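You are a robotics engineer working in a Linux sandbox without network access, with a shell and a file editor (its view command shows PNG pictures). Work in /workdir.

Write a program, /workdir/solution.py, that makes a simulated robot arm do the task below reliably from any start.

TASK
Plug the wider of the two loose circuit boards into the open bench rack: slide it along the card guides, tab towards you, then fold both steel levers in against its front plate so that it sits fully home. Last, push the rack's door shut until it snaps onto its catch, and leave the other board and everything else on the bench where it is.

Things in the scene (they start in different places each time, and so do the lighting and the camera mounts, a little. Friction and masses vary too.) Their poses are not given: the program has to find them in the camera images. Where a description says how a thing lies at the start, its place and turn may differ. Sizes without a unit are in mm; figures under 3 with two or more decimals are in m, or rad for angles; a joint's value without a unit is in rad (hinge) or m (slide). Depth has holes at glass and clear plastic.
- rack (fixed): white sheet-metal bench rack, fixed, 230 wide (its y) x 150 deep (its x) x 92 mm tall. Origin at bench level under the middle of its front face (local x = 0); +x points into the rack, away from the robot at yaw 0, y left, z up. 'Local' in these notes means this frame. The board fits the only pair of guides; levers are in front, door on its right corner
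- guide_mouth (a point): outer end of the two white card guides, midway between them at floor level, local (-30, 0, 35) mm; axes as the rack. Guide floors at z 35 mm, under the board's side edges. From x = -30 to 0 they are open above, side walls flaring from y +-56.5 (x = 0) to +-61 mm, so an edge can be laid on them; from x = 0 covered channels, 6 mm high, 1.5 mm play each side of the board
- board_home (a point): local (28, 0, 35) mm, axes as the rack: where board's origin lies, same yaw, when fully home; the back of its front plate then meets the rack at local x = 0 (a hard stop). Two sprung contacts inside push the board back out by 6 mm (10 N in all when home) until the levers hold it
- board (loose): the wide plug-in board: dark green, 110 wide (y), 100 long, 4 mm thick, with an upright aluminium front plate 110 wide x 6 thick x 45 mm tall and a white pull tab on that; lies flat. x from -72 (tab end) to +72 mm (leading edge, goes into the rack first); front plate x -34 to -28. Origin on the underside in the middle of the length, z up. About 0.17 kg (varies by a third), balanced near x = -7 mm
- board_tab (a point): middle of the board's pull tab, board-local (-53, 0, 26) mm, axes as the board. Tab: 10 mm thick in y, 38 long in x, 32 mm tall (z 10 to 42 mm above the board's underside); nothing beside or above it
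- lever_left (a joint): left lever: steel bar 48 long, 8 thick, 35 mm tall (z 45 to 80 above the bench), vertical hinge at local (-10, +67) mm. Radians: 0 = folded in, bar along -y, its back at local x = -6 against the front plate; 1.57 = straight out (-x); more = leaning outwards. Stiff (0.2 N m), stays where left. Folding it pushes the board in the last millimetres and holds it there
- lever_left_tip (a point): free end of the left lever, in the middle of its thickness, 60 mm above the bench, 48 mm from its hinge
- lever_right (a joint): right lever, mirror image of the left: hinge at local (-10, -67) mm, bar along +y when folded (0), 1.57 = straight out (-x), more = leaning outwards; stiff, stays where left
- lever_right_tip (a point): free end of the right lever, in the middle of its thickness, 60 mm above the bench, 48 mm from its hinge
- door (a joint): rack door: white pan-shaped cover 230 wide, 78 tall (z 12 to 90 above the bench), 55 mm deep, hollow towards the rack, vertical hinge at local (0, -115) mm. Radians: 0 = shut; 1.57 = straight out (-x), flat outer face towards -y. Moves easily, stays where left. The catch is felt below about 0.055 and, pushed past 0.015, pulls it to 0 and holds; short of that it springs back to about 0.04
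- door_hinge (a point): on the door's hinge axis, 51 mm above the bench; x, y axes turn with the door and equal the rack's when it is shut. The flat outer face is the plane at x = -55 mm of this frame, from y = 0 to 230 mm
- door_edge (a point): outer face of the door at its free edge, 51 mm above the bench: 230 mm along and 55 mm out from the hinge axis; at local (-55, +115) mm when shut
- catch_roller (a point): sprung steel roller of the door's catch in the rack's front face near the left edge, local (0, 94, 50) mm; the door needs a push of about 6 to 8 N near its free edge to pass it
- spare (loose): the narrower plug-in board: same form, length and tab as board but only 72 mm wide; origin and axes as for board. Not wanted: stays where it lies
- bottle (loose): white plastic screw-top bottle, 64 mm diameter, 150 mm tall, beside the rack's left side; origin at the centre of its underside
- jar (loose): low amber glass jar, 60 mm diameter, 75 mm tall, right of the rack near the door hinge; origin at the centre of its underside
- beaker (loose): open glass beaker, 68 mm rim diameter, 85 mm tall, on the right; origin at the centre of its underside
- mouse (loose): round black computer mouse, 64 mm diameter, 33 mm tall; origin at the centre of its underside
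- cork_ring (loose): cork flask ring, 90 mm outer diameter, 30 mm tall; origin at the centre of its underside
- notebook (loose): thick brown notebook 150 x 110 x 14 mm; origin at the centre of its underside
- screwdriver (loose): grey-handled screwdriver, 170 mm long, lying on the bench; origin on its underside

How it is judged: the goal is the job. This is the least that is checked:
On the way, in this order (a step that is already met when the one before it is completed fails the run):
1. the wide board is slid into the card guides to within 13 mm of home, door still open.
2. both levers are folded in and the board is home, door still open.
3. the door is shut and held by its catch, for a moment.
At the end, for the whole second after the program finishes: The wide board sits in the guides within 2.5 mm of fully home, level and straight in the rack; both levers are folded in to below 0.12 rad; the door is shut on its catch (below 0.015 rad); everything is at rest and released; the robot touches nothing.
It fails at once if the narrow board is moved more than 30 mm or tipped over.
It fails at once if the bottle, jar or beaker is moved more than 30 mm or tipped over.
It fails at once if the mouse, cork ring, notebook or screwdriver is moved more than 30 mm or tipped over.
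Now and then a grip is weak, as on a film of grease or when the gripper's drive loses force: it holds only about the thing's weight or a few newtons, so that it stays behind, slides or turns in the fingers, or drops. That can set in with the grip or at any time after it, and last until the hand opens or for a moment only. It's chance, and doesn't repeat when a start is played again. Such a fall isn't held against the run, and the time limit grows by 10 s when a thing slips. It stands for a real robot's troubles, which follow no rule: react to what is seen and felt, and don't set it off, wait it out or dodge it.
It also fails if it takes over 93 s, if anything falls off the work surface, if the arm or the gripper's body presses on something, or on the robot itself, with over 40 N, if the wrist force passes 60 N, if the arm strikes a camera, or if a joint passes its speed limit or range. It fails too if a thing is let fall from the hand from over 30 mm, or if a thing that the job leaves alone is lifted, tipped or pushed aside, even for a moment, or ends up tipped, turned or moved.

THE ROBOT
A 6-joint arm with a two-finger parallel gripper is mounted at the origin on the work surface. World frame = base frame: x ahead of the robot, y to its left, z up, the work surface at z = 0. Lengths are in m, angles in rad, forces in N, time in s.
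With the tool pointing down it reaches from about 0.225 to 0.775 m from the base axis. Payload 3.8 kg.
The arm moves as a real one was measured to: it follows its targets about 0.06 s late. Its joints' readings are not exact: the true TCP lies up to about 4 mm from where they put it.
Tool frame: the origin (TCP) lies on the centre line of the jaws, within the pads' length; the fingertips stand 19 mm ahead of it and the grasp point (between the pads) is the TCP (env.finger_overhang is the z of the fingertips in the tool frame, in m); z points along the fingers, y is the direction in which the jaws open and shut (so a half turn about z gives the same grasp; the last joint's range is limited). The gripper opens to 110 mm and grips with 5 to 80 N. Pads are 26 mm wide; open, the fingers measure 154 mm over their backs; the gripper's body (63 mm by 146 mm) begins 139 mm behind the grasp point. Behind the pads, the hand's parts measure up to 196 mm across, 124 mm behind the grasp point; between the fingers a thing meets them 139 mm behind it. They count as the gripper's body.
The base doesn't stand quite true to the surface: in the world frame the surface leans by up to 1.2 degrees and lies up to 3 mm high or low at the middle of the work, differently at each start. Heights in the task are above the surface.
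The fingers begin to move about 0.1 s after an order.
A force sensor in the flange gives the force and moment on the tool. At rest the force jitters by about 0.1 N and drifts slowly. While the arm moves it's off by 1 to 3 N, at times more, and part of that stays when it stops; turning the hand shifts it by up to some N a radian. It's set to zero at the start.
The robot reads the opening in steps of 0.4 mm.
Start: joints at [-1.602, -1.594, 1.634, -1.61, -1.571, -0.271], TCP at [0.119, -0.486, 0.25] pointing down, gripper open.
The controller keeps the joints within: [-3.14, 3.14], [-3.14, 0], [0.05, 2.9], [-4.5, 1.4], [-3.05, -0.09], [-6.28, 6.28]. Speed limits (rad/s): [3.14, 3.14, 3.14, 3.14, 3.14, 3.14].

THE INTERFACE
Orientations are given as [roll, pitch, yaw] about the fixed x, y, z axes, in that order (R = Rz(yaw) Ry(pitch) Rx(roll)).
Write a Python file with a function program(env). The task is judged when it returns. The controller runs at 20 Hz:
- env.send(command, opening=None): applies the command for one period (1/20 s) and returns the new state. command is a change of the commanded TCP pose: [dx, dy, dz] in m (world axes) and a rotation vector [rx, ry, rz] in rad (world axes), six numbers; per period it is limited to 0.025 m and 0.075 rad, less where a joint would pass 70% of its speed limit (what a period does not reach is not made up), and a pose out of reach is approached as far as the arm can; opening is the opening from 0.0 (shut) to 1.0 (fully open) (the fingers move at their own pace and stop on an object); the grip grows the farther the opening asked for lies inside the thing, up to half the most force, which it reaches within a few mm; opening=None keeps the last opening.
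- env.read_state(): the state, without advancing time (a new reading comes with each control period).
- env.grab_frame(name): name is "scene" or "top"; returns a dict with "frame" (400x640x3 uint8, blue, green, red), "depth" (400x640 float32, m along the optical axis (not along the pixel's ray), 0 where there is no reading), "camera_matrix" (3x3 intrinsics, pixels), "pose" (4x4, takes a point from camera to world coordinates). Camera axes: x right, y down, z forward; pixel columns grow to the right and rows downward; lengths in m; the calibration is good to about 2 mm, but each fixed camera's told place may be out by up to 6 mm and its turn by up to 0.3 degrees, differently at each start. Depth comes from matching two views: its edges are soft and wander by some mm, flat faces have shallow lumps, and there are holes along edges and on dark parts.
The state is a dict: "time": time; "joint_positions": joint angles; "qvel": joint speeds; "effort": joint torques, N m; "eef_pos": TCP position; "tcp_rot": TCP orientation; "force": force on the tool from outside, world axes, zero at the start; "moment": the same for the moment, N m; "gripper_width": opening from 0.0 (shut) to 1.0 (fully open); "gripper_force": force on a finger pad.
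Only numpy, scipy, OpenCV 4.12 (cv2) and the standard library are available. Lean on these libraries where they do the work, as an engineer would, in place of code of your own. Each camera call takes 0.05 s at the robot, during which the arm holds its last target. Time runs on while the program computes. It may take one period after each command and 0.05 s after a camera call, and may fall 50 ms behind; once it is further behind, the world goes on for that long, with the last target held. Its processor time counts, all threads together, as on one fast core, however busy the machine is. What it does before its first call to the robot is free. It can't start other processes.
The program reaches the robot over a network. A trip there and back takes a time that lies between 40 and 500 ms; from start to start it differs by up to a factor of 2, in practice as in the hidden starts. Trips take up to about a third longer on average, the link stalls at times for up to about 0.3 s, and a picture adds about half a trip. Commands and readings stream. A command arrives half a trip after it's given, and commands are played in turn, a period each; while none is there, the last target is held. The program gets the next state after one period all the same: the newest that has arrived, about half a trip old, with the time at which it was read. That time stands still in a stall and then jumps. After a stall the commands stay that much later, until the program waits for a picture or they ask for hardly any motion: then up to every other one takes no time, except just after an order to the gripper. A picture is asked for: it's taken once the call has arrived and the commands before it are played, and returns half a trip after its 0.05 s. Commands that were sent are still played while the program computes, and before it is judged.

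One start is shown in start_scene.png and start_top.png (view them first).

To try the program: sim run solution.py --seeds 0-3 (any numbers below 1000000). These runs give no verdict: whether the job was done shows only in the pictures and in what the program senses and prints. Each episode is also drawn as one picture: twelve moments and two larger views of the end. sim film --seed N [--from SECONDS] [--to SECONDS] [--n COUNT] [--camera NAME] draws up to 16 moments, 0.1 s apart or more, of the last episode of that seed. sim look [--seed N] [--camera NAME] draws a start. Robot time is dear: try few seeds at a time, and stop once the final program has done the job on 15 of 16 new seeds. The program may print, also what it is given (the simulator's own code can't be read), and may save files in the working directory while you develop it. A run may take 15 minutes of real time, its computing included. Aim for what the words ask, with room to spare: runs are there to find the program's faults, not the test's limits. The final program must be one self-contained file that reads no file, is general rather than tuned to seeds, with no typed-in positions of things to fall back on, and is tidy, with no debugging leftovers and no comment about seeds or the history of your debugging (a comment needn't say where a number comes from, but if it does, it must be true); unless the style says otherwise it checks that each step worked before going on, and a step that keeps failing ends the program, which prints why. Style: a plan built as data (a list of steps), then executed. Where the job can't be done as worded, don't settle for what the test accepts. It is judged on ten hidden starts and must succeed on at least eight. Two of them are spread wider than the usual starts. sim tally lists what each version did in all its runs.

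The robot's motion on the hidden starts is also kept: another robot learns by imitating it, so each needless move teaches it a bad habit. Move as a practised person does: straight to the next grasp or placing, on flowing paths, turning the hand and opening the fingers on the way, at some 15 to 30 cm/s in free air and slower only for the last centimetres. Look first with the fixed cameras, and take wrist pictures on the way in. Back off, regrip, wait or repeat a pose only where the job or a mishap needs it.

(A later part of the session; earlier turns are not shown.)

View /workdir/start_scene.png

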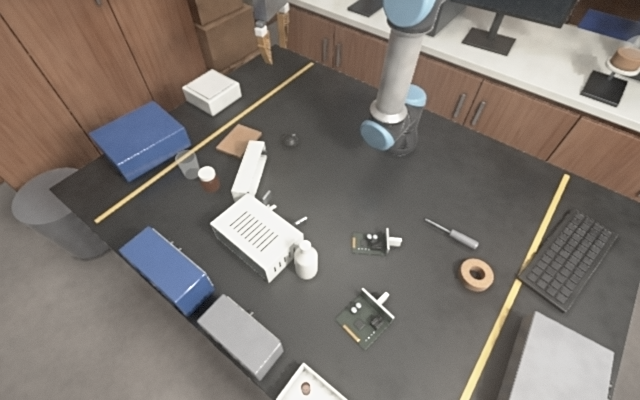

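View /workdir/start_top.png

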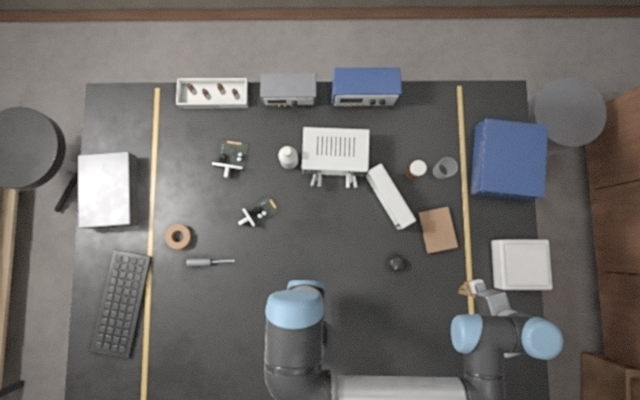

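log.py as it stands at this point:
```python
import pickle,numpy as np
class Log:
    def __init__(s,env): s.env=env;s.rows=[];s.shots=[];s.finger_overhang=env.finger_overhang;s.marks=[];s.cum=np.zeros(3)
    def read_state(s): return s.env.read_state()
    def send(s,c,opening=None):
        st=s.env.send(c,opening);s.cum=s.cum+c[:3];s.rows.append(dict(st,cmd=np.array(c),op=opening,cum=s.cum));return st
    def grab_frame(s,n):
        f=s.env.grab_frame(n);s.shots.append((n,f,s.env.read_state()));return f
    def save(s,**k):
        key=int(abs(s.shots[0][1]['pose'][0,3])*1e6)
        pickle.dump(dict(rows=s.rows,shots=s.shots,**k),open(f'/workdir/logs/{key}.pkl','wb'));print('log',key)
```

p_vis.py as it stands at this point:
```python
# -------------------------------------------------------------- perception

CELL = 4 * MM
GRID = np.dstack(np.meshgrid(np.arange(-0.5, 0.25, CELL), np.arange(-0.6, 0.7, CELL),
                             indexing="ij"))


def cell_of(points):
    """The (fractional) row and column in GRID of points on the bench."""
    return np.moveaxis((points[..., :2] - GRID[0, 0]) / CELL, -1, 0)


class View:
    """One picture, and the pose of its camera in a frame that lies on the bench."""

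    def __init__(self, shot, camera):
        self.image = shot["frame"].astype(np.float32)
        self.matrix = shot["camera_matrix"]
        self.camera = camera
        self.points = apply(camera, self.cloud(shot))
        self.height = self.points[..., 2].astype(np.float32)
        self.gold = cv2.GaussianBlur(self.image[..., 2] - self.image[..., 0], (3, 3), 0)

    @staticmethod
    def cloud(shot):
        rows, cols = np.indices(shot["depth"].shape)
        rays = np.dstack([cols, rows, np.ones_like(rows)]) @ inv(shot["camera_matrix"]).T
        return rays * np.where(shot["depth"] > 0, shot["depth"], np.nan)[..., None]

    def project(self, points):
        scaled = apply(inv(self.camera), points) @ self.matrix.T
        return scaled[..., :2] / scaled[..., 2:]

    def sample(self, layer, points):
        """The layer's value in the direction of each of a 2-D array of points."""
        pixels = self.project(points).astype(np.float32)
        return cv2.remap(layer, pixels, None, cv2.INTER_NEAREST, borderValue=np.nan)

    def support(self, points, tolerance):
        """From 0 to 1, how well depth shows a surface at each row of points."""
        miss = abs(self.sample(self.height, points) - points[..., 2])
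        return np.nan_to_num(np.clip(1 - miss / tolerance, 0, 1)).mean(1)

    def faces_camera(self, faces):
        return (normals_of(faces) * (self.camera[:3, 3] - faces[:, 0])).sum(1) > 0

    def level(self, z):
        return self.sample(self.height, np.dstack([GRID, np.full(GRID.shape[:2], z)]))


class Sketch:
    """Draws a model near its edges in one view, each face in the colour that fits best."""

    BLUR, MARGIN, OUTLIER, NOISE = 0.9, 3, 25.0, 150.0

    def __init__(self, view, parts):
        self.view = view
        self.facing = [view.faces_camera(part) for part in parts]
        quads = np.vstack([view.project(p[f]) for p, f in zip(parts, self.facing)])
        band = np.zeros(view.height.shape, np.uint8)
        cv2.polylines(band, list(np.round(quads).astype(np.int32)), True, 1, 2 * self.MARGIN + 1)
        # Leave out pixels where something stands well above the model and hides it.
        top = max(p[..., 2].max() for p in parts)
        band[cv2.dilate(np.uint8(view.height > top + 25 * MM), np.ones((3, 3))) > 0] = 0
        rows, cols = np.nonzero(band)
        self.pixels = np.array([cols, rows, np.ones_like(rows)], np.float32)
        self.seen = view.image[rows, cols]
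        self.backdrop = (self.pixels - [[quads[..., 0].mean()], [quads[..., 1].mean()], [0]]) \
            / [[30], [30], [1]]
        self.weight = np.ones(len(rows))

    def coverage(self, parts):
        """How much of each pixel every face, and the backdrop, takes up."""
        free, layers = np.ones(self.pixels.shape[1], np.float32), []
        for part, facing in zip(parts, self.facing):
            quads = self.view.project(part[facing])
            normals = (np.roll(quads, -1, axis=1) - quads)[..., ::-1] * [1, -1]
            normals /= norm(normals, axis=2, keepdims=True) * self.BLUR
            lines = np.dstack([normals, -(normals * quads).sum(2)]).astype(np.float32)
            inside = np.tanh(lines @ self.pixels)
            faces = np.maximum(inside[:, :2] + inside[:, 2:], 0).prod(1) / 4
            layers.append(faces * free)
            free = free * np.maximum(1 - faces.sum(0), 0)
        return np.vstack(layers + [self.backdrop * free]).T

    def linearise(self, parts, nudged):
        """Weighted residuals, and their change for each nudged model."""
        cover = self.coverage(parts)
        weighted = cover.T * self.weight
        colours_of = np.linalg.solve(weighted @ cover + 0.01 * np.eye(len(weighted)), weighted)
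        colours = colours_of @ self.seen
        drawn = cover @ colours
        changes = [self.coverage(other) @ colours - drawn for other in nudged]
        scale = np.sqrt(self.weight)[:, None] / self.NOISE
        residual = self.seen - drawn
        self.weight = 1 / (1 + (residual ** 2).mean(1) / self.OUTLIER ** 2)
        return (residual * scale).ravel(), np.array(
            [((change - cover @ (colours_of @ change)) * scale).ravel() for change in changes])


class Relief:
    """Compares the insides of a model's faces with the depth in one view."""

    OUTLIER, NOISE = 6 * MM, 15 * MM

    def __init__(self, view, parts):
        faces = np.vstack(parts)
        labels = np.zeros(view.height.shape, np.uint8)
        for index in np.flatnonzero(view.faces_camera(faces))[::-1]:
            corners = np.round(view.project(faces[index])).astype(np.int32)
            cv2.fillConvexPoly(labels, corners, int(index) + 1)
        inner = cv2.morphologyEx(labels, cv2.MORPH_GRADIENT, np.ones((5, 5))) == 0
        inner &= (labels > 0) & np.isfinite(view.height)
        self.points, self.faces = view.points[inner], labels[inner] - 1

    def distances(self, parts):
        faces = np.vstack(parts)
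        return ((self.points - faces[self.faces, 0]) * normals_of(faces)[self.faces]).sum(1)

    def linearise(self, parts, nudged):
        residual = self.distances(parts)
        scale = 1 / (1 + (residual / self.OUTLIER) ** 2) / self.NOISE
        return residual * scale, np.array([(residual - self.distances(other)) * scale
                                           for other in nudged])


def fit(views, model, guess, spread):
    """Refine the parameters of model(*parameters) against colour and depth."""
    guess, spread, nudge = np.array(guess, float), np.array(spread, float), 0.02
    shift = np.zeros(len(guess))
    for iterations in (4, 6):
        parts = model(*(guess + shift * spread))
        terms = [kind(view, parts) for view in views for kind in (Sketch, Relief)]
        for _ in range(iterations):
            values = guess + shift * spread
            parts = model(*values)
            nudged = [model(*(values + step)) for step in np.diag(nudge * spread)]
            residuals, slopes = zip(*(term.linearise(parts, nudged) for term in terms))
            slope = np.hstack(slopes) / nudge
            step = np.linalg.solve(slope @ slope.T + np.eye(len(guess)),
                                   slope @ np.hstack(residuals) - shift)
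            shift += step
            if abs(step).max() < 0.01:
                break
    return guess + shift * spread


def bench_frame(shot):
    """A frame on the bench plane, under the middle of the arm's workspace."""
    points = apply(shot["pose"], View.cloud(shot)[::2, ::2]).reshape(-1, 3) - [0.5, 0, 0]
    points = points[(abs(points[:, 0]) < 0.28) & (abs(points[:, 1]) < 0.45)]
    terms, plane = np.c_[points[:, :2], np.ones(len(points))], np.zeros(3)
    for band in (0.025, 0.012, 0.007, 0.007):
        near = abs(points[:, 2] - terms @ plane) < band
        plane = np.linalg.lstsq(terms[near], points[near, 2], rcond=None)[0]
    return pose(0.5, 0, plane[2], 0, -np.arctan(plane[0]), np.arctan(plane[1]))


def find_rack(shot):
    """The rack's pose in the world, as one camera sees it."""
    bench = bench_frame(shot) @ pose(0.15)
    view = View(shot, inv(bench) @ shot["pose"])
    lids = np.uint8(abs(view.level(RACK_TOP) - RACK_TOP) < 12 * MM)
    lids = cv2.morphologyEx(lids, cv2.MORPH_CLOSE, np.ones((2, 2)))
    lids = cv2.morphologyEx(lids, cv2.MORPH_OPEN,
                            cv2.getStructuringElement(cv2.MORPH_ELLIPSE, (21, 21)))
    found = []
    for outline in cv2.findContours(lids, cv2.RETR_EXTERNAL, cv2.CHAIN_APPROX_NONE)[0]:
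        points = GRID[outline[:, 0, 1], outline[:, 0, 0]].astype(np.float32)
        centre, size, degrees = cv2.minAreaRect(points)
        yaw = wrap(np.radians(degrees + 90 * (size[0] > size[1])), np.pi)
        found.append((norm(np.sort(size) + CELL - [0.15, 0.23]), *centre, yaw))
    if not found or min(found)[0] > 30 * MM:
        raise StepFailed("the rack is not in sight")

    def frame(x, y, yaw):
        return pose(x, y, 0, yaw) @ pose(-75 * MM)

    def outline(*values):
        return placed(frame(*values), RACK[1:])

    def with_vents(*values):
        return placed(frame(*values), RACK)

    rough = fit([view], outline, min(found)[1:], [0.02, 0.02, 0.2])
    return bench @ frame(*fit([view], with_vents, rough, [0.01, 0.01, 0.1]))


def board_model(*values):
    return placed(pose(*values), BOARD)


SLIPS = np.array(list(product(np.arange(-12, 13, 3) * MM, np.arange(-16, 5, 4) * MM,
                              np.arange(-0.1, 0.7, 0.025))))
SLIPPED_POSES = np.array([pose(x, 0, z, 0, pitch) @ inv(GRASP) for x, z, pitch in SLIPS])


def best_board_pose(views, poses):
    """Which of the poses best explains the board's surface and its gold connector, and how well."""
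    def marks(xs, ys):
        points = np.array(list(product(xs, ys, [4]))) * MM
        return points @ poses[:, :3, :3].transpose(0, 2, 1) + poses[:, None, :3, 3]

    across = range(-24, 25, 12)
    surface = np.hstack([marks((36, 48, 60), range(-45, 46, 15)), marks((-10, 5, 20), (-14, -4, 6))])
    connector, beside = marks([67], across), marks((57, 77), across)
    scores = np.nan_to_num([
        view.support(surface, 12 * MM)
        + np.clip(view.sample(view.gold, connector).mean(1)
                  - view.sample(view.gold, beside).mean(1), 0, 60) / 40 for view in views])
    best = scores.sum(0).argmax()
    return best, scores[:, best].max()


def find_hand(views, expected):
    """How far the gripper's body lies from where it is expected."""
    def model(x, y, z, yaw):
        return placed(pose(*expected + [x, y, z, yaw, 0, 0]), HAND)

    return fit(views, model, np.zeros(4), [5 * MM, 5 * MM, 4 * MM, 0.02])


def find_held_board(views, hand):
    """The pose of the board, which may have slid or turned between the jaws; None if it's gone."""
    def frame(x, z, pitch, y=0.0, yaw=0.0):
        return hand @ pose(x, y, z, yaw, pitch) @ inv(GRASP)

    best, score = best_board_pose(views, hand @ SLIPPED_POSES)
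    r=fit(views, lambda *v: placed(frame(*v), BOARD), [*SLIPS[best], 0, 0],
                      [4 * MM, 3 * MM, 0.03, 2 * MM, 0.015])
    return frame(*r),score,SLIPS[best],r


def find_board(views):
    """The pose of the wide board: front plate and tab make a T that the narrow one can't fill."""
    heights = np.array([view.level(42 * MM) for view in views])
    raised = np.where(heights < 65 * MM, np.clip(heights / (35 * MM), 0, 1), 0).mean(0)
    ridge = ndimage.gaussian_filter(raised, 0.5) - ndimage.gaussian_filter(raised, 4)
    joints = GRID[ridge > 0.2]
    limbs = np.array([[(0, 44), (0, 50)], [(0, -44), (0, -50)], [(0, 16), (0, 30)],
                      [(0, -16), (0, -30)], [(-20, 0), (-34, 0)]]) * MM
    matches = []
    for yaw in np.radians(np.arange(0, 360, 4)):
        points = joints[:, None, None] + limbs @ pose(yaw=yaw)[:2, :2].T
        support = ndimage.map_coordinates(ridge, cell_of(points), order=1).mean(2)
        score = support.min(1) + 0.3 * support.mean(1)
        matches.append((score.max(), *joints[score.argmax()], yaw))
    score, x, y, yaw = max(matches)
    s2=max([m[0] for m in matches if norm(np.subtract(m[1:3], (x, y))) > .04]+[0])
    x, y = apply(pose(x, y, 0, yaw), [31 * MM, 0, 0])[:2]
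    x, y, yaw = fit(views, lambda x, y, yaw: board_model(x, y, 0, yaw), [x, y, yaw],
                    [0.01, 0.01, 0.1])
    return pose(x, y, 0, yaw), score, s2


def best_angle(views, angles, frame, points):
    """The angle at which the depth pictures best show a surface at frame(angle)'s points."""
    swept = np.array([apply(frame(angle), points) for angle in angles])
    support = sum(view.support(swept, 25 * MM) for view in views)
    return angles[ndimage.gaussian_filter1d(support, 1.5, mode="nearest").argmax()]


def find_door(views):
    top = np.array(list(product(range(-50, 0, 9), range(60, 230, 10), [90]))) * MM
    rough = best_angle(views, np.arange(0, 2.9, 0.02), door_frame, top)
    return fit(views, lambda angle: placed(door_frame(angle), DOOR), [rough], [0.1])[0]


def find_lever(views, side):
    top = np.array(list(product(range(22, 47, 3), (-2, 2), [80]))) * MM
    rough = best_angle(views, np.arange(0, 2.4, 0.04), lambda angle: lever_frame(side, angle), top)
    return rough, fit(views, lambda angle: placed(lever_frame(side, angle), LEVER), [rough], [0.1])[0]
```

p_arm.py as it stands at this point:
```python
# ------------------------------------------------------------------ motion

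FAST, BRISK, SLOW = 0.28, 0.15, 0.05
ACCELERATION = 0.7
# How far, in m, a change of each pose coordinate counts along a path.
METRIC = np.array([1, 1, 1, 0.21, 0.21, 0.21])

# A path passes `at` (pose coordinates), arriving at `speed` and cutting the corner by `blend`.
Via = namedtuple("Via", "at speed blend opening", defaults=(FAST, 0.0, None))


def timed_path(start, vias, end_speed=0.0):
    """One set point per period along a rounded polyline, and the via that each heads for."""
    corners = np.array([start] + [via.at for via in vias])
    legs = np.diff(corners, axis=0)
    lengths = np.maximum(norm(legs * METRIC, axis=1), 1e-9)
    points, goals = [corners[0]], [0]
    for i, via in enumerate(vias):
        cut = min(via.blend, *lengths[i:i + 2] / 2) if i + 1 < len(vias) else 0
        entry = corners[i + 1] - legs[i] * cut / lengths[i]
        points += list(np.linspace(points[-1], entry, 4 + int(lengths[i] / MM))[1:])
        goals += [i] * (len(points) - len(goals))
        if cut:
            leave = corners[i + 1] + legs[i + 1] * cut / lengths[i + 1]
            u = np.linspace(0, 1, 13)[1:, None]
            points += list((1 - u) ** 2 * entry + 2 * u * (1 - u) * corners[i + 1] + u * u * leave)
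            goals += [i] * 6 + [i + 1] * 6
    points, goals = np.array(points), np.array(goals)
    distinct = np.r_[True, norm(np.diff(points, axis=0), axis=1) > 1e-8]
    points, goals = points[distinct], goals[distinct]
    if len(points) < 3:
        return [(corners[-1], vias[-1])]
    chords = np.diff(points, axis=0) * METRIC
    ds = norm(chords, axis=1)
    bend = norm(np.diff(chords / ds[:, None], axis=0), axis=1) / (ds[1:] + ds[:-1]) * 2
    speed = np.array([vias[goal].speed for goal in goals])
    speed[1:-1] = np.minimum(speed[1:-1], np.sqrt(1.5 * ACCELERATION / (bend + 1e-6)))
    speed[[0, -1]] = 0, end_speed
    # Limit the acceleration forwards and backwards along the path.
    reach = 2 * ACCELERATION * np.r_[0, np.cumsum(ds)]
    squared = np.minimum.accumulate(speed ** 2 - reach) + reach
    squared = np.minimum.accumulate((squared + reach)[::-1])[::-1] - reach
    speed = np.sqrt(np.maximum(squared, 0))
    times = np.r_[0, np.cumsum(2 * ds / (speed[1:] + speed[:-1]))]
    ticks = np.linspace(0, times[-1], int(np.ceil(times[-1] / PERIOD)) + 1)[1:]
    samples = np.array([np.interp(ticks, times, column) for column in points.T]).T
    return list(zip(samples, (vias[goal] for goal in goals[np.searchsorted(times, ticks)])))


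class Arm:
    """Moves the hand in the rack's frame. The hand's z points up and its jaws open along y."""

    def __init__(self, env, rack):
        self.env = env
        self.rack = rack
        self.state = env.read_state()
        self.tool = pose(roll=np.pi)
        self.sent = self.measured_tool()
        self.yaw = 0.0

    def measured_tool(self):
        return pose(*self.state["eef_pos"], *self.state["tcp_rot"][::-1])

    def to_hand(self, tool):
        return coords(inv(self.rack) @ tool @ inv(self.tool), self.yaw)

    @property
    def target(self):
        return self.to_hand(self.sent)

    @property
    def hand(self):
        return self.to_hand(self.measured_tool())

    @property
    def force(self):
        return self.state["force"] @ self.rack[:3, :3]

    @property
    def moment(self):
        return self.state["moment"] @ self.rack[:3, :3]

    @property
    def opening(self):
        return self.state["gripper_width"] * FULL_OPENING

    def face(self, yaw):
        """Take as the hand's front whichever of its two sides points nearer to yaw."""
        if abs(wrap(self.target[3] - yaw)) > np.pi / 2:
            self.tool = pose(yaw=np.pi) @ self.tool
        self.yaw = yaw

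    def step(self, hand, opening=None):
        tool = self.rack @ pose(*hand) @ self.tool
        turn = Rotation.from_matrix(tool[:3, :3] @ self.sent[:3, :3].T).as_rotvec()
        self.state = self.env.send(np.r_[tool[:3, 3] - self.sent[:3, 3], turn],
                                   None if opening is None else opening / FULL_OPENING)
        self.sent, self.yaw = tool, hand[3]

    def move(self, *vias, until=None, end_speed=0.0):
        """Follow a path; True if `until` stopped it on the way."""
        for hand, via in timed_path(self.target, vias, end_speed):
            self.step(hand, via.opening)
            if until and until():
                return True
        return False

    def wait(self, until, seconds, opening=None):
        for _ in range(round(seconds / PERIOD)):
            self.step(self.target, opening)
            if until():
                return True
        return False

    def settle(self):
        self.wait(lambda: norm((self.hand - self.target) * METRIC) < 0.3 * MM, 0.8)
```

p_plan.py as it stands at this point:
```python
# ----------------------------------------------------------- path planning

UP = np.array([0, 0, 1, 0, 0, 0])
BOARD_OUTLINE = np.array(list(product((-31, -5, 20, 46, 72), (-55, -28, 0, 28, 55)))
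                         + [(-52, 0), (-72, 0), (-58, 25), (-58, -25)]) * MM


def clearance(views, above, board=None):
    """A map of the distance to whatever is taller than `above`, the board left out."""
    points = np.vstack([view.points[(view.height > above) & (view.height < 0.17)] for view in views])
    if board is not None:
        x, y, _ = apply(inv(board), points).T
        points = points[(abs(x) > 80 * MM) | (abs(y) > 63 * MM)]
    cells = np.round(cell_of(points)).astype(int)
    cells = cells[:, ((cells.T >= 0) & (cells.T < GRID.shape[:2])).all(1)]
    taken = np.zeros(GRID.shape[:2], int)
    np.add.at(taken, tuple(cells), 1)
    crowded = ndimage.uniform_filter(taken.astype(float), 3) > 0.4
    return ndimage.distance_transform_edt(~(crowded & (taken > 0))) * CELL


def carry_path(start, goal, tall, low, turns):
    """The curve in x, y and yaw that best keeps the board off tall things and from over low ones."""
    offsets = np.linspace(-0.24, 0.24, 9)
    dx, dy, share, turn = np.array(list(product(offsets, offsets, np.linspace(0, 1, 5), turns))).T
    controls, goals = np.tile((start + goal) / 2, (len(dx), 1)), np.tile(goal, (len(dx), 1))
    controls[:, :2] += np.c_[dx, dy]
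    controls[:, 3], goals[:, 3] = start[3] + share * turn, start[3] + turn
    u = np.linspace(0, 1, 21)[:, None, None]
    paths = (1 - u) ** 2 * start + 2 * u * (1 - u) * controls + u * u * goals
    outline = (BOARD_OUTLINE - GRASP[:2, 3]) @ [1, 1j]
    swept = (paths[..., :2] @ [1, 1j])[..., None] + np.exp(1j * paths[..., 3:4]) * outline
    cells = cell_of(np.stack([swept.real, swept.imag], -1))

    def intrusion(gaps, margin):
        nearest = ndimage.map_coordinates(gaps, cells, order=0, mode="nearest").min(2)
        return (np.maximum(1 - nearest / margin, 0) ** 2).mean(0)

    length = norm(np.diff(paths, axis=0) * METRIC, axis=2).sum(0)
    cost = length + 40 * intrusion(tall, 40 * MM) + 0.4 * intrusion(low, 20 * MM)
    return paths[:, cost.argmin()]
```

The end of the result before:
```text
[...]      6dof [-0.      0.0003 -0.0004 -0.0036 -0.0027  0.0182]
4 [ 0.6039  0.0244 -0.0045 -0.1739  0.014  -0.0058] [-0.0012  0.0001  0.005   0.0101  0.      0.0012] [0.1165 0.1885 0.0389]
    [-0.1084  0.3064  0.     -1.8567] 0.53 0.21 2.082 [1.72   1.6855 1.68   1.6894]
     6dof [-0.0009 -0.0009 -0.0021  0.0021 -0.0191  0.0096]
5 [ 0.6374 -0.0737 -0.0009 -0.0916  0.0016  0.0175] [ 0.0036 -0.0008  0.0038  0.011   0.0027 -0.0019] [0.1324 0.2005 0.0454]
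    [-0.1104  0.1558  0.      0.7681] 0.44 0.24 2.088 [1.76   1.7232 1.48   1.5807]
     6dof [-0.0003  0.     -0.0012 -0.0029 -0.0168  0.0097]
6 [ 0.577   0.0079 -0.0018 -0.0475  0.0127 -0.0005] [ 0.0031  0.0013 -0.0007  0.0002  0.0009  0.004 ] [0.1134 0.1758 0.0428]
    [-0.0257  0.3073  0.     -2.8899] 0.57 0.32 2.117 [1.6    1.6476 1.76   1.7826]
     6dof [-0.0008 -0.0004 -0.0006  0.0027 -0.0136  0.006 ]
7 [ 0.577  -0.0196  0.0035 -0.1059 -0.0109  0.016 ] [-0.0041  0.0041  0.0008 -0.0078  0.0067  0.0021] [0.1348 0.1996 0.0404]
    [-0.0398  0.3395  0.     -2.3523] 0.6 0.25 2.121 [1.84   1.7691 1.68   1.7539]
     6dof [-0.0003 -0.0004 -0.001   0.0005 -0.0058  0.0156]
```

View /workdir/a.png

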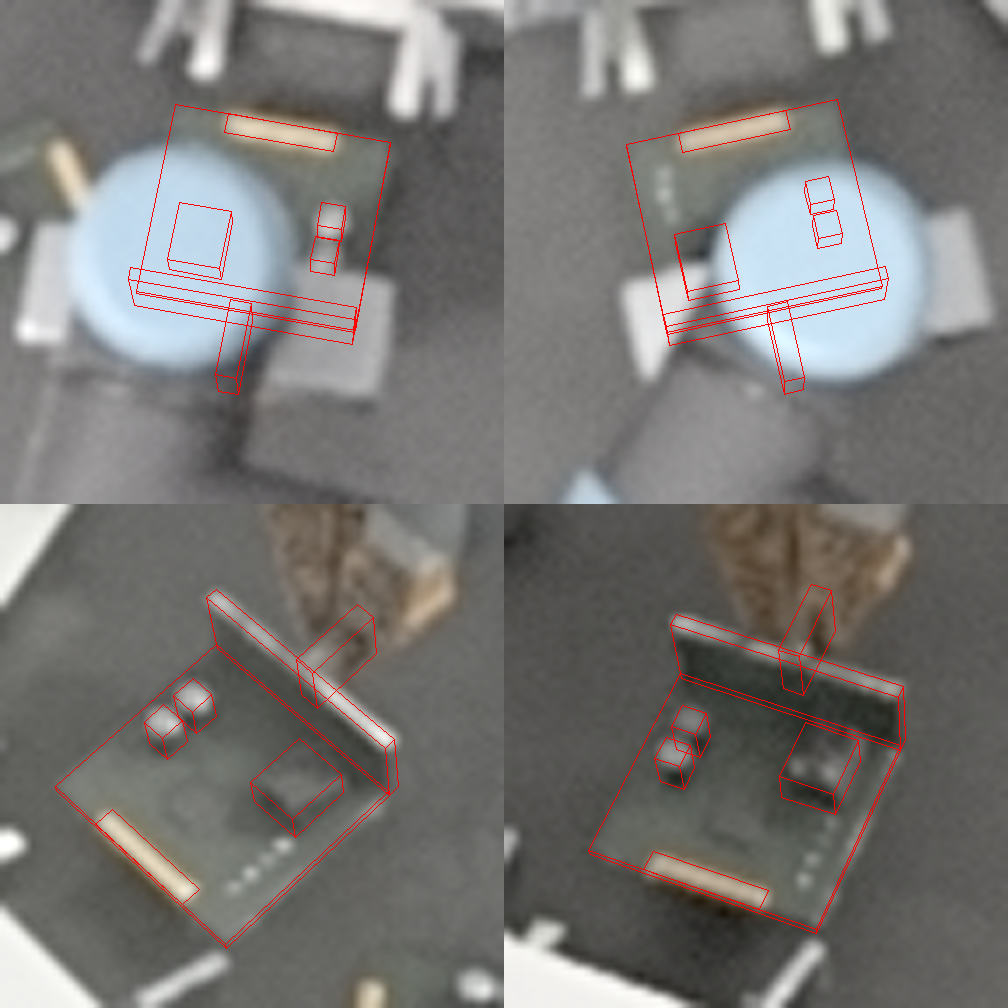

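```bash
cd /workdir; python3 - <<'E'
v=open('p_vis.py').read()
a=v.index('SLIPS = ');b=v.index('def best_angle')
v=v[:a]+'''def find_hand(views, expected):
    """The error in x, y, z and yaw of the hand's expected pose, from the gripper's body."""
    def model(x, y, z, yaw):
        return placed(pose(*expected + [x, y, z, yaw, 0, 0]), HAND)

    error = fit(views, model, np.zeros(4), [5 * MM, 5 * MM, 4 * MM, 0.02])
    if norm(error[:3]) > 20 * MM:
        raise StepFailed("the hand is not seen where the arm says it is")
    return error


def board_scores(views, poses):
    """How well each pose explains the board's surface and its gold connector in the views."""
    def marks(xs, ys):
        points = np.array(list(product(xs, ys, [4]))) * MM
        return points @ poses[:, :3, :3].transpose(0, 2, 1) + poses[:, None, :3, 3]

    def goldness(view, xs):
        return view.sample(view.gold, marks(xs, range(-24, 25, 12))).mean(1)

    surface = np.hstack([marks((36, 48, 60), range(-45, 46, 15)), marks((-10, 5, 20), (-14, -4, 6))])
    return np.nan_to_num([view.support(surface, 12 * MM)
                          + np.clip(goldness(view, [67]) - goldness(view, [57, 77]), 0, 60) / 40
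                          for view in views])


def slipped(x, z, pitch, y=0.0, yaw=0.0):
    """The board in the hand's frame after it has slid and turned between the jaws."""
    return pose(x, y, z, yaw, pitch) @ inv(GRASP)


def leaning(x, pitch):
    """A board with one end propped up, relative to a flat one with its plate in the same place."""
    lowest = np.array([[-72, 0, 10], [-34, 0, 0], [72, 0, 0]]) * MM
    tilted = pose(-31 * MM + x, pitch=pitch) @ pose(31 * MM, 0, -45 * MM)
    return pose(z=-apply(tilted, lowest)[:, 2].min()) @ tilted


SLIPS = np.array(list(product(np.arange(-12, 13, 2) * MM, np.arange(-16, 5, 4) * MM,
                              np.arange(-0.1, 0.7, 0.025))))
SLIPPED_POSES = np.array([slipped(*slip) for slip in SLIPS])
LEANS = np.array(list(product(np.arange(-8, 9, 2) * MM, np.arange(-0.5, 0.31, 0.025))))
LEANING_POSES = np.array([leaning(*lean) for lean in LEANS])


def find_held_board(views, hand):
    """The board's pose in the hand's frame."""
    scores = board_scores(views, hand @ SLIPPED_POSES)
    best = (scores.sum(0) - abs(SLIPS[:, 1]) / (40 * MM)).argmax()
    DBG('held',scores[:, best],SLIPS[best])
    if scores[:, best].max() < 0.75:
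        raise StepFailed("the board is not seen in the hand")
    return slipped(*fit(views, lambda *slip: placed(hand @ slipped(*slip), BOARD),
                        [*SLIPS[best], 0, 0], [4 * MM, 2 * MM, 0.04, 2 * MM, 0.015]))


def find_board(views):
    """The pose of the wide board: front plate and tab make a T that the narrow one can't fill."""
    heights = np.array([view.level(42 * MM) for view in views])
    in_sight = ~(heights > 110 * MM)
    raised = np.where(heights < 65 * MM, np.clip(heights / (35 * MM), 0, 1), 0)
    raised = raised.sum(0) / np.maximum(in_sight.sum(0), 1)
    ridge = ndimage.gaussian_filter(raised, 0.5) - ndimage.gaussian_filter(raised, 4)
    joints = GRID[ridge > 0.2]
    limbs = np.array([[(0, 44), (0, 50)], [(0, -44), (0, -50)], [(0, 16), (0, 30)],
                      [(0, -16), (0, -30)], [(-20, 0), (-34, 0)]]) * MM
    matches = []
    for yaw in np.radians(np.arange(0, 360, 4)):
        points = joints[:, None, None] + limbs @ pose(yaw=yaw)[:2, :2].T
        support = ndimage.map_coordinates(ridge, cell_of(points), order=1).mean(2)
        score = support.min(1) + 0.3 * support.mean(1)
        matches.append((score.max(), *joints[score.argmax()], yaw))
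    score, x, y, yaw = max(matches)
    flat = pose(x, y, 0, yaw) @ pose(31 * MM)
    scores = board_scores(views, flat @ LEANING_POSES)
    best = (scores.sum(0) - abs(LEANS[:, 1])).argmax()
    DBG('board',score,scores[:, best],LEANS[best])
    if score < 0.3 or scores[:, best].max() < 0.6:
        raise StepFailed("the wide board is not in sight")
    tilt = 0.05 if abs(LEANS[best, 1]) > 0.08 else 0.0
    guess = coords(flat @ leaning(*LEANS[best] * [1, bool(tilt)]))
    return pose(*fit(views, board_model, guess, [0.01, 0.01, tilt / 10, 0.1, tilt, tilt]))


'''+v[b:]
v=v.replace('''    return rough, fit(views''','''    return fit(views''')
v=v.replace('''

def find_held_board(''','''

def find_held_board(''').replace('''def board_model(*values):
    return placed(pose(*values), BOARD)


''','').replace("def board_scores(",'''def board_model(*values):
    return placed(pose(*values), BOARD)


def board_scores(''')
open('p_vis.py','w').write(v)

s=open('p_arm.py').read()
a=s.index('    def move(')
s=s[:a]+'''    def move(self, *vias, until=None, end_speed=0.0):
        """Follow a path; True if `until` stopped it. Backs out of any hard collision."""
        calm = self.force
        for hand, via in timed_path(self.target, vias, end_speed):
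            self.step(hand, via.opening)
            if norm(self.force - calm) > COLLISION_FORCE:
                self.yield_to_contact()
                raise StepFailed("the hand ran into something")
            if until and until():
                return True
        return False

    def yield_to_contact(self):
        """Take back the motion that was sent beyond where the hand was last reported."""
        for hand in np.linspace(self.target, self.hand, 3)[1:]:
            self.step(hand)

    def wait(self, until, seconds, opening=None):
        for _ in range(round(seconds / PERIOD)):
            self.step(self.target, opening)
            if until():
                return True
        return False

    def settle(self):
        """Wait for the readings to catch up with the commands."""
        return self.wait(lambda: norm((self.hand - self.target) * METRIC) < 0.6 * MM, 1.0)

    def correct(self, error):
        """The hand is really `error` away from where it was thought to be."""
        self.rack = self.rack @ pose(*-error[:3])


'''
s=s.replace("ACCELERATION = 0.7\n","ACCELERATION = 0.7\nCOLLISION_FORCE = 30.0\n")
s=s.replace('''        self.yaw = 0.0
''','''        self.yaw = 0.0
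        self.readings = []
''',1)
s=s.replace('''        self.sent, self.yaw = tool, hand[3]
''','''        self.sent, self.yaw = tool, hand[3]
        self.readings.append(Reading(self.hand, self.force, self.moment))
''')
s=s.replace('''

def timed_path''','''Reading = namedtuple("Reading", "hand force moment")


def timed_path''',1)
open('p_arm.py','w').write(s)
E
cat >> p_plan.py <<'E'
def lever_pusher(side, angle):
    """Where the shut fingers are when a corner of theirs has the lever at this angle."""
    corner = apply(lever_frame(side, angle), [38 * MM, -side * 4 * MM, 0])
    return np.r_[corner[:2] + SHUT_FINGERS * [-1, side], LEVER_PUSH_HEIGHT, 0, 0, 0]


def door_pusher(angle, radius, gap=0.0):
    """Where the shut fingers are when they stand `gap` off the door's outer face."""
    reach = abs(np.array([np.cos(angle), np.sin(angle)])) @ SHUT_FINGERS
    point = apply(door_frame(angle), [-DOOR_DEPTH - reach - gap, radius, 0])
    return np.r_[point[:2], DOOR_PUSH_HEIGHT, 0, 0, 0]


def at_height(hand, z):
    return np.r_[hand[:2], z, hand[3:]]


E
python3 - <<'E'
s=open('/workdir/p_plan.py').read()
s=s.replace("UP = np.array([0, 0, 1, 0, 0, 0])\n","""FORWARD, UP = np.eye(6)[[0, 2]]
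# Half the size in x and y of the shut fingers near their tips.
SHUT_FINGERS = np.array([PAD_HALF_WIDTH, 10 * MM])
LEVER_PUSH_HEIGHT = 75 * MM
DOOR_PUSH_HEIGHT = 92 * MM
""")
open('/workdir/p_plan.py','w').write(s)
E
cat > p_task.py <<'E'
# --------------------------------------------------------------- the steps

APPROACH_OPENING = 34 * MM
LOOSE_OPENING = 16 * MM
CARRY_HEIGHT = 55 * MM


class Job:
    """What is known of the scene, and the steps that act on it."""

    def __init__(self, env):
        self.env = env
        self.arm = None
        self.cameras = {}
        self.board = None  # on the bench, in the rack's frame
        self.held = inv(GRASP)  # in the hand's frame
        self.tall = self.low = None
        self.levers = {}
        self.door = None

    def look(self, names=CAMERAS):
        return [View(self.env.grab_frame(name), self.cameras[name]) for name in names]

    def locate_board(self, views):
        self.board = find_board(views)
        self.held = inv(GRASP)

    def check_grip(self):
        if not 5 * MM < self.arm.opening < 13 * MM:
            raise StepFailed("the tab is not between the jaws")

    def survey(self):
        shots = [self.env.grab_frame(name) for name in CAMERAS]
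        racks = [find_rack(shot) for shot in shots]
        self.cameras = {name: inv(rack) @ shot["pose"]
                        for name, rack, shot in zip(CAMERAS, racks, shots)}
        views = [View(shot, self.cameras[name]) for name, shot in zip(CAMERAS, shots)]
        self.locate_board(views)
        self.tall = clearance(views, 58 * MM)
        self.low = clearance(views, 18 * MM, self.board)
        self.levers = {side: find_lever(views, side) for side in (LEFT, RIGHT)}
        self.door = find_door(views)
        self.arm = Arm(self.env, pose(*np.mean([coords(rack) for rack in racks], axis=0)))
        DBG('survey',coords(self.board),self.levers,self.door,coords(self.arm.rack))

    def reach_for_board(self):
        arm = self.arm
        grasp = coords(self.board @ GRASP)
        arm.face(grasp[3])
        hover = coords(self.board @ GRASP @ pose(z=48 * MM), grasp[3])
        above = at_height(hover, 0.19)
        vias = [Via(above, FAST, 0.08, APPROACH_OPENING), Via(hover, FAST, 0, APPROACH_OPENING)]
        # Swing wide of the arm's base if the straight way would pass close to it.
        middle = (arm.target + above) / 2
        base = inv(arm.rack)[:2, 3]
        outward = middle[:2] - base
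        if norm(outward) < 0.36:
            middle[:2] = base + outward * 0.38 / norm(outward)
            vias.insert(0, Via(middle, FAST, 0.3, APPROACH_OPENING))
        arm.move(*vias)
        e=find_hand(self.look(["scene"]), arm.target); DBG('hand',e)
        arm.correct(e)

    def grasp_board(self):
        arm = self.arm
        grasp = coords(self.board @ GRASP, arm.yaw)
        arm.move(Via(coords(self.board @ GRASP @ pose(z=36 * MM), arm.yaw), BRISK, 5 * MM),
                 Via(grasp, 0.09))
        arm.wait(lambda: arm.state["gripper_force"] > 20 or arm.opening < 5 * MM, 1.5, opening=0)
        self.check_grip()

    def carry_board(self):
        arm = self.arm
        start = arm.target
        # The board's weight hangs well ahead of the jaws: a sound grip carries its moment.
        across = pose(*start)[:3, 1]
        unloaded = np.mean([r.moment for r in arm.readings
                            if norm(r.hand[:3] - start[:3]) < 30 * MM][-10:-4], axis=0)
        first = len(arm.readings)

        def watch():
            self.check_grip()
            rising = [r.moment for r in arm.readings[first:] if norm(r.hand[:2] - start[:2]) < 1 * MM
                      and r.hand[2] > start[2] + 10 * MM]
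            if len(rising) == 3:
                DBG('moment',(np.array(rising) - unloaded) @ across, start[4])
            if len(rising) >= 3 and ((np.array(rising) - unloaded) @ across).max() < 0.035:
                raise StepFailed("the board slips in the jaws")

        # Stop short of the levers, and near enough to the base for the wrist to leave the
        # leading edge in the top camera's sight.
        x = min(-0.144, 0.49 - arm.rack[0, 3])
        goal = coords(pose(x, 0, CARRY_HEIGHT) @ GRASP)
        shortest = wrap(-start[3])
        turns = [turn for turn in (shortest, shortest - np.copysign(2 * np.pi, shortest))
                 if abs(arm.state["joint_positions"][5] - turn) < 5.4]
        path = carry_path(start + UP * CARRY_HEIGHT, goal, self.tall, self.low, turns)
        arm.move(*(Via(hand, FAST, 20 * MM) for hand in path), until=watch)
        arm.yaw = 0.0

    def measure_held_board(self):
        arm = self.arm
        for _ in range(2):
            views = self.look()
            error = find_hand(views, arm.target)
            arm.correct(error)
            self.held = find_held_board(views, pose(*arm.target))
            pitch = coords(pose(*arm.target) @ self.held)[4]
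            DBG('hand',error,'held',coords(self.held@GRASP),pitch)
            if abs(pitch) < 0.06:
                return
            if coords(self.held)[4] > 0.25:
                break
            # It has turned a little: level it, and see that it stays so.
            arm.move(Via(self.hand_for(-72 * MM, CARRY_HEIGHT - GUIDE_FLOOR), BRISK))
        raise StepFailed("the board has turned in the jaws")

    def hand_for(self, x, lift):
        """The hand's pose that has the leading edge at x, `lift` above the guide floors."""
        edge = pose(x, 0, GUIDE_FLOOR + lift, pitch=0.01)
        return coords(edge @ pose(-LEADING_EDGE) @ inv(self.held))

    def lay_on_guides(self):
        arm = self.arm
        arm.move(Via(self.hand_for(-42 * MM, 9 * MM), BRISK, 15 * MM),
                 Via(self.hand_for(-19 * MM, 4 * MM), 0.08))
        arm.settle()
        free = np.mean([r.force for r in arm.readings[-2:]], axis=0)

        def touching():
            return np.mean([r.force[2] for r in arm.readings[-2:]]) > free[2] + 1.1

        if not arm.move(Via(self.hand_for(-17 * MM, -8 * MM), 0.009), until=touching):
            raise StepFailed("the guides were not felt under the board")
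        self.check_grip()
        self.floor = arm.hand[2] - self.hand_for(0, 0)[2]
        DBG('floor',self.floor,arm.target[2]-arm.hand[2])

    def slide_into_channels(self):
        arm = self.arm
        calm = arm.force

        def watch():
            if calm[0] - arm.force[0] > 12:
                arm.yield_to_contact()
                raise StepFailed("the board catches at the channels")

        arm.move(Via(self.hand_for(-12 * MM, self.floor), 0.03, 3 * MM),
                 Via(self.hand_for(6 * MM, self.floor), 0.03, 3 * MM),
                 Via(self.hand_for(32 * MM, self.floor + 1.5 * MM), 0.06), until=watch, end_speed=0.05)

    def push_home(self):
        """With the jaws eased, the channels steer the board and the pads push on its plate."""
        arm = self.arm
        calm = arm.force
        home = np.r_[-6 * MM - PAD_HALF_WIDTH, 0, arm.target[2], 0, 0, 0]
        near = home - FORWARD * 8 * MM

        def pressed():
            return calm[0] - arm.force[0] > 14

        arm.move(Via(near - FORWARD * 50 * MM, 0.06, 5*MM, LOOSE_OPENING), Via(near, 0.08, 3 * MM), Via(home - FORWARD * 2 * MM, 0.025), until=pressed)
        arm.settle()
        DBG('home',arm.hand,arm.force-calm)

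    def fold_lever(self, side):
        arm = self.arm
        angle = self.levers[side]
        beside = lever_pusher(side, max(angle, np.pi / 2))
        beside[1] += side * (8 * MM + 10 * MM * max(-np.cos(angle), 0))
        beside[0] = -50 * MM
        away = arm.target - FORWARD * 8 * MM
        arc = [Via(lever_pusher(side, a), 0.1, 10 * MM) for a in np.linspace(min(angle,1.4), 0.12, 8)]
        arm.move(Via(away, BRISK, 5 * MM), Via(at_height(away, 0.112), FAST, 12 * MM),
                 Via(at_height(beside, 0.112), FAST, 12 * MM, 0), Via(beside, BRISK, 6 * MM), *arc,
                 end_speed=0.015)
        calm = arm.readings[-25].force
        stopped = arm.move(Via(lever_pusher(side, 0) + FORWARD * 2 * MM, 0.01),
                 until=lambda: calm[0] - arm.force[0] > 18)
        arm.settle()
        DBG('lever',stopped,arm.hand,arm.force-calm)

    def go_to_door(self):
        arm = self.arm
        away = arm.target - FORWARD * 10 * MM
        beside = door_pusher(self.door, 0.19, 14 * MM)
        arm.move(Via(away, BRISK, 5 * MM), Via(at_height(away, 0.13), FAST, 20 * MM),
                 Via(at_height(beside, 0.13), FAST))
        views = self.look()
        self.levers = {side: find_lever(views, side) for side in (LEFT, RIGHT)}
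        b=fit(views, lambda x: placed(pose(x,0,GUIDE_FLOOR),BOARD[:2]), [BOARD_HOME],[.01])
        DBG('check',self.levers,b,find_door(views))

    def shut_door(self):
        arm = self.arm
        beside = door_pusher(self.door, 0.19, 14 * MM)
        arc = [Via(door_pusher(a, 0.19), 0.22, 30 * MM) for a in np.linspace(self.door - 0.1, 0.07, 14)]
        arm.move(Via(beside, BRISK, 10 * MM), *arc, end_speed=0.04)
        calm = arm.force
        arm.move(Via(door_pusher(0, 0.19), 0.025), until=lambda: calm[0] - arm.force[0] > 20)
        away = arm.target - FORWARD * 25 * MM
        arm.move(Via(away, BRISK, 15 * MM), Via(at_height(away - FORWARD * 50 * MM, 0.16), FAST))
        self.door = find_door(self.look())
        DBG('door',self.door)


E
cat > x3.py <<'E'
import sys;sys.path.insert(0,'/workdir')
from log import Log
np.set_printoptions(suppress=True,precision=4,linewidth=200)
def DBG(*a): print('  %.2f'%ENV.read_state()['time'],*a)
def program(env):
    global ENV
    ENV=env=Log(env); j=Job(env)
    try:
        for f in [j.survey,j.reach_for_board,j.grasp_board,j.carry_board,j.measure_held_board,j.lay_on_guides,j.slide_into_channels,j.push_home,lambda:j.fold_lever(1),lambda:j.fold_lever(-1),j.go_to_door,j.shut_door]:
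            DBG(f.__name__);f()
    except StepFailed as e: DBG('FAILED',e)
    env.save(rack=j.arm.rack,cams=list(j.cameras.values()))
E
cat p_head.py p_vis.py p_arm.py p_plan.py p_task.py x3.py > run.py; sim run run.py --seeds 0-1
```

```text
seed 0: ran (31.4 s, 0.71 s of it while the program computed)
  peaks (forces smoothed over 0.04 s; joint_speed as a share of its limit): {'wrist_N': 25.87, 'joint_speed': 0.48}
  printed:
      0.00 survey
      0.69 board 0.5001396283302326 [1.3191 1.378 ] [0. 0.]
      0.83 survey [-0.201   0.3208  0.     -2.313   0.      0.    ] {1: np.float64(1.7901860110619243), -1: np.float64(1.621622478689764)} 1.9356116949075857 [ 0.6289 -0.0113  0.0018 -0.1969  0.0062  0.013 ]
      0.83 reach_for_board
      5.39 hand [0.0001 0.0013 0.0013 0.0049]
      5.39 grasp_board
      6.44 carry_board
      6.89 moment [0.0824 0.0864 0.115 ] 0.0
      9.59 measure_held_board
      10.07 held [0.8655 1.29  ] [ 0.  0. -0.]
      10.14 hand [0.0007 0.002  0.0003 0.0008] held [ 0.0007  0.0007 -0.0004  0.0086  0.0131  0.    ] 0.013140390986177142
      10.14 lay_on_guides
      11.69 floor -0.00013831331126129554 -0.001203622172609671
      11.69 slide_into_channels
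      12.99 push_home
      15.29 home [-0.0217  0.      0.0648 -0.      0.0019 -0.0001] [-7.9464  0.0976  4.741 ]
      15.29 <lambda>
      19.29 lever True [-0.0276  0.0395  0.0743  0.0004  0.006   0.0002] [-24.3233   0.5374   9.6474]
      19.29 <lambda>
      23.29 lever True [-0.0272 -0.0392  0.0743 -0.0001  0.0059 -0.0006] [-22.8538  -1.9409   9.5166]
      23.29 go_to_door
      25.48 check {1: np.float64(0.0001644845652609969), -1: np.float64(-0.04161293886950995)} [0.0262] 1.9355332074792428
      25.48 shut_door
      30.00 door 0.003993235508249023
    log 293708
seed 1: ran (21.73 s, 0.57 s of it while the program computed)
  peaks (forces smoothed over 0.04 s; joint_speed as a share of its limit): {'wrist_N': 30.02, 'joint_speed': 0.48}
  printed:
      0.00 survey
      0.66 board 0.46248193896879525 [1.1544 1.3918] [0.004 0.   ]
      0.82 survey [0.0768 0.3212 0.     2.1759 0.     0.    ] {1: np.float64(1.7992386489941938), -1: np.float64(1.5996373319919068)} 2.106494391813593 [ 0.582  -0.0489 -0.0036  0.1793  0.0159  0.0063]
      0.82 reach_for_board
      5.08 hand [-0.0016  0.0079  0.001   0.    ]
      5.08 grasp_board
      6.13 carry_board
      6.58 moment [0.1307 0.1297 0.1095] 0.0
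      10.38 measure_held_board
      10.81 held [0.9284 1.2528] [0.002 0.    0.025]
      10.93 hand [ 0.0015 -0.0001 -0.0011 -0.0023] held [ 0.0014  0.0007 -0.0002  0.0103  0.014   0.    ] 0.014029839570447011
      10.93 lay_on_guides
      12.53 floor -0.0005903189879578746 -0.001190326173332465
      12.53 slide_into_channels
      13.82 push_home
      16.12 home [-0.0221 -0.0002  0.0641 -0.0005  0.0028 -0.0003] [-11.9971  -0.2508   7.1524]
      16.12 <lambda>
      19.98 lever True [-0.0289  0.0395  0.074  -0.0004  0.0074  0.001 ] [-27.8004   1.8891  10.0106]
      19.98 <lambda>
      20.32 FAILED the hand ran into something
    log 298884
seed 0 drawn, picture: /workdir/pics/film_16_0.png
seed 1 drawn, picture: /workdir/pics/film_16_1.png
2 run
```

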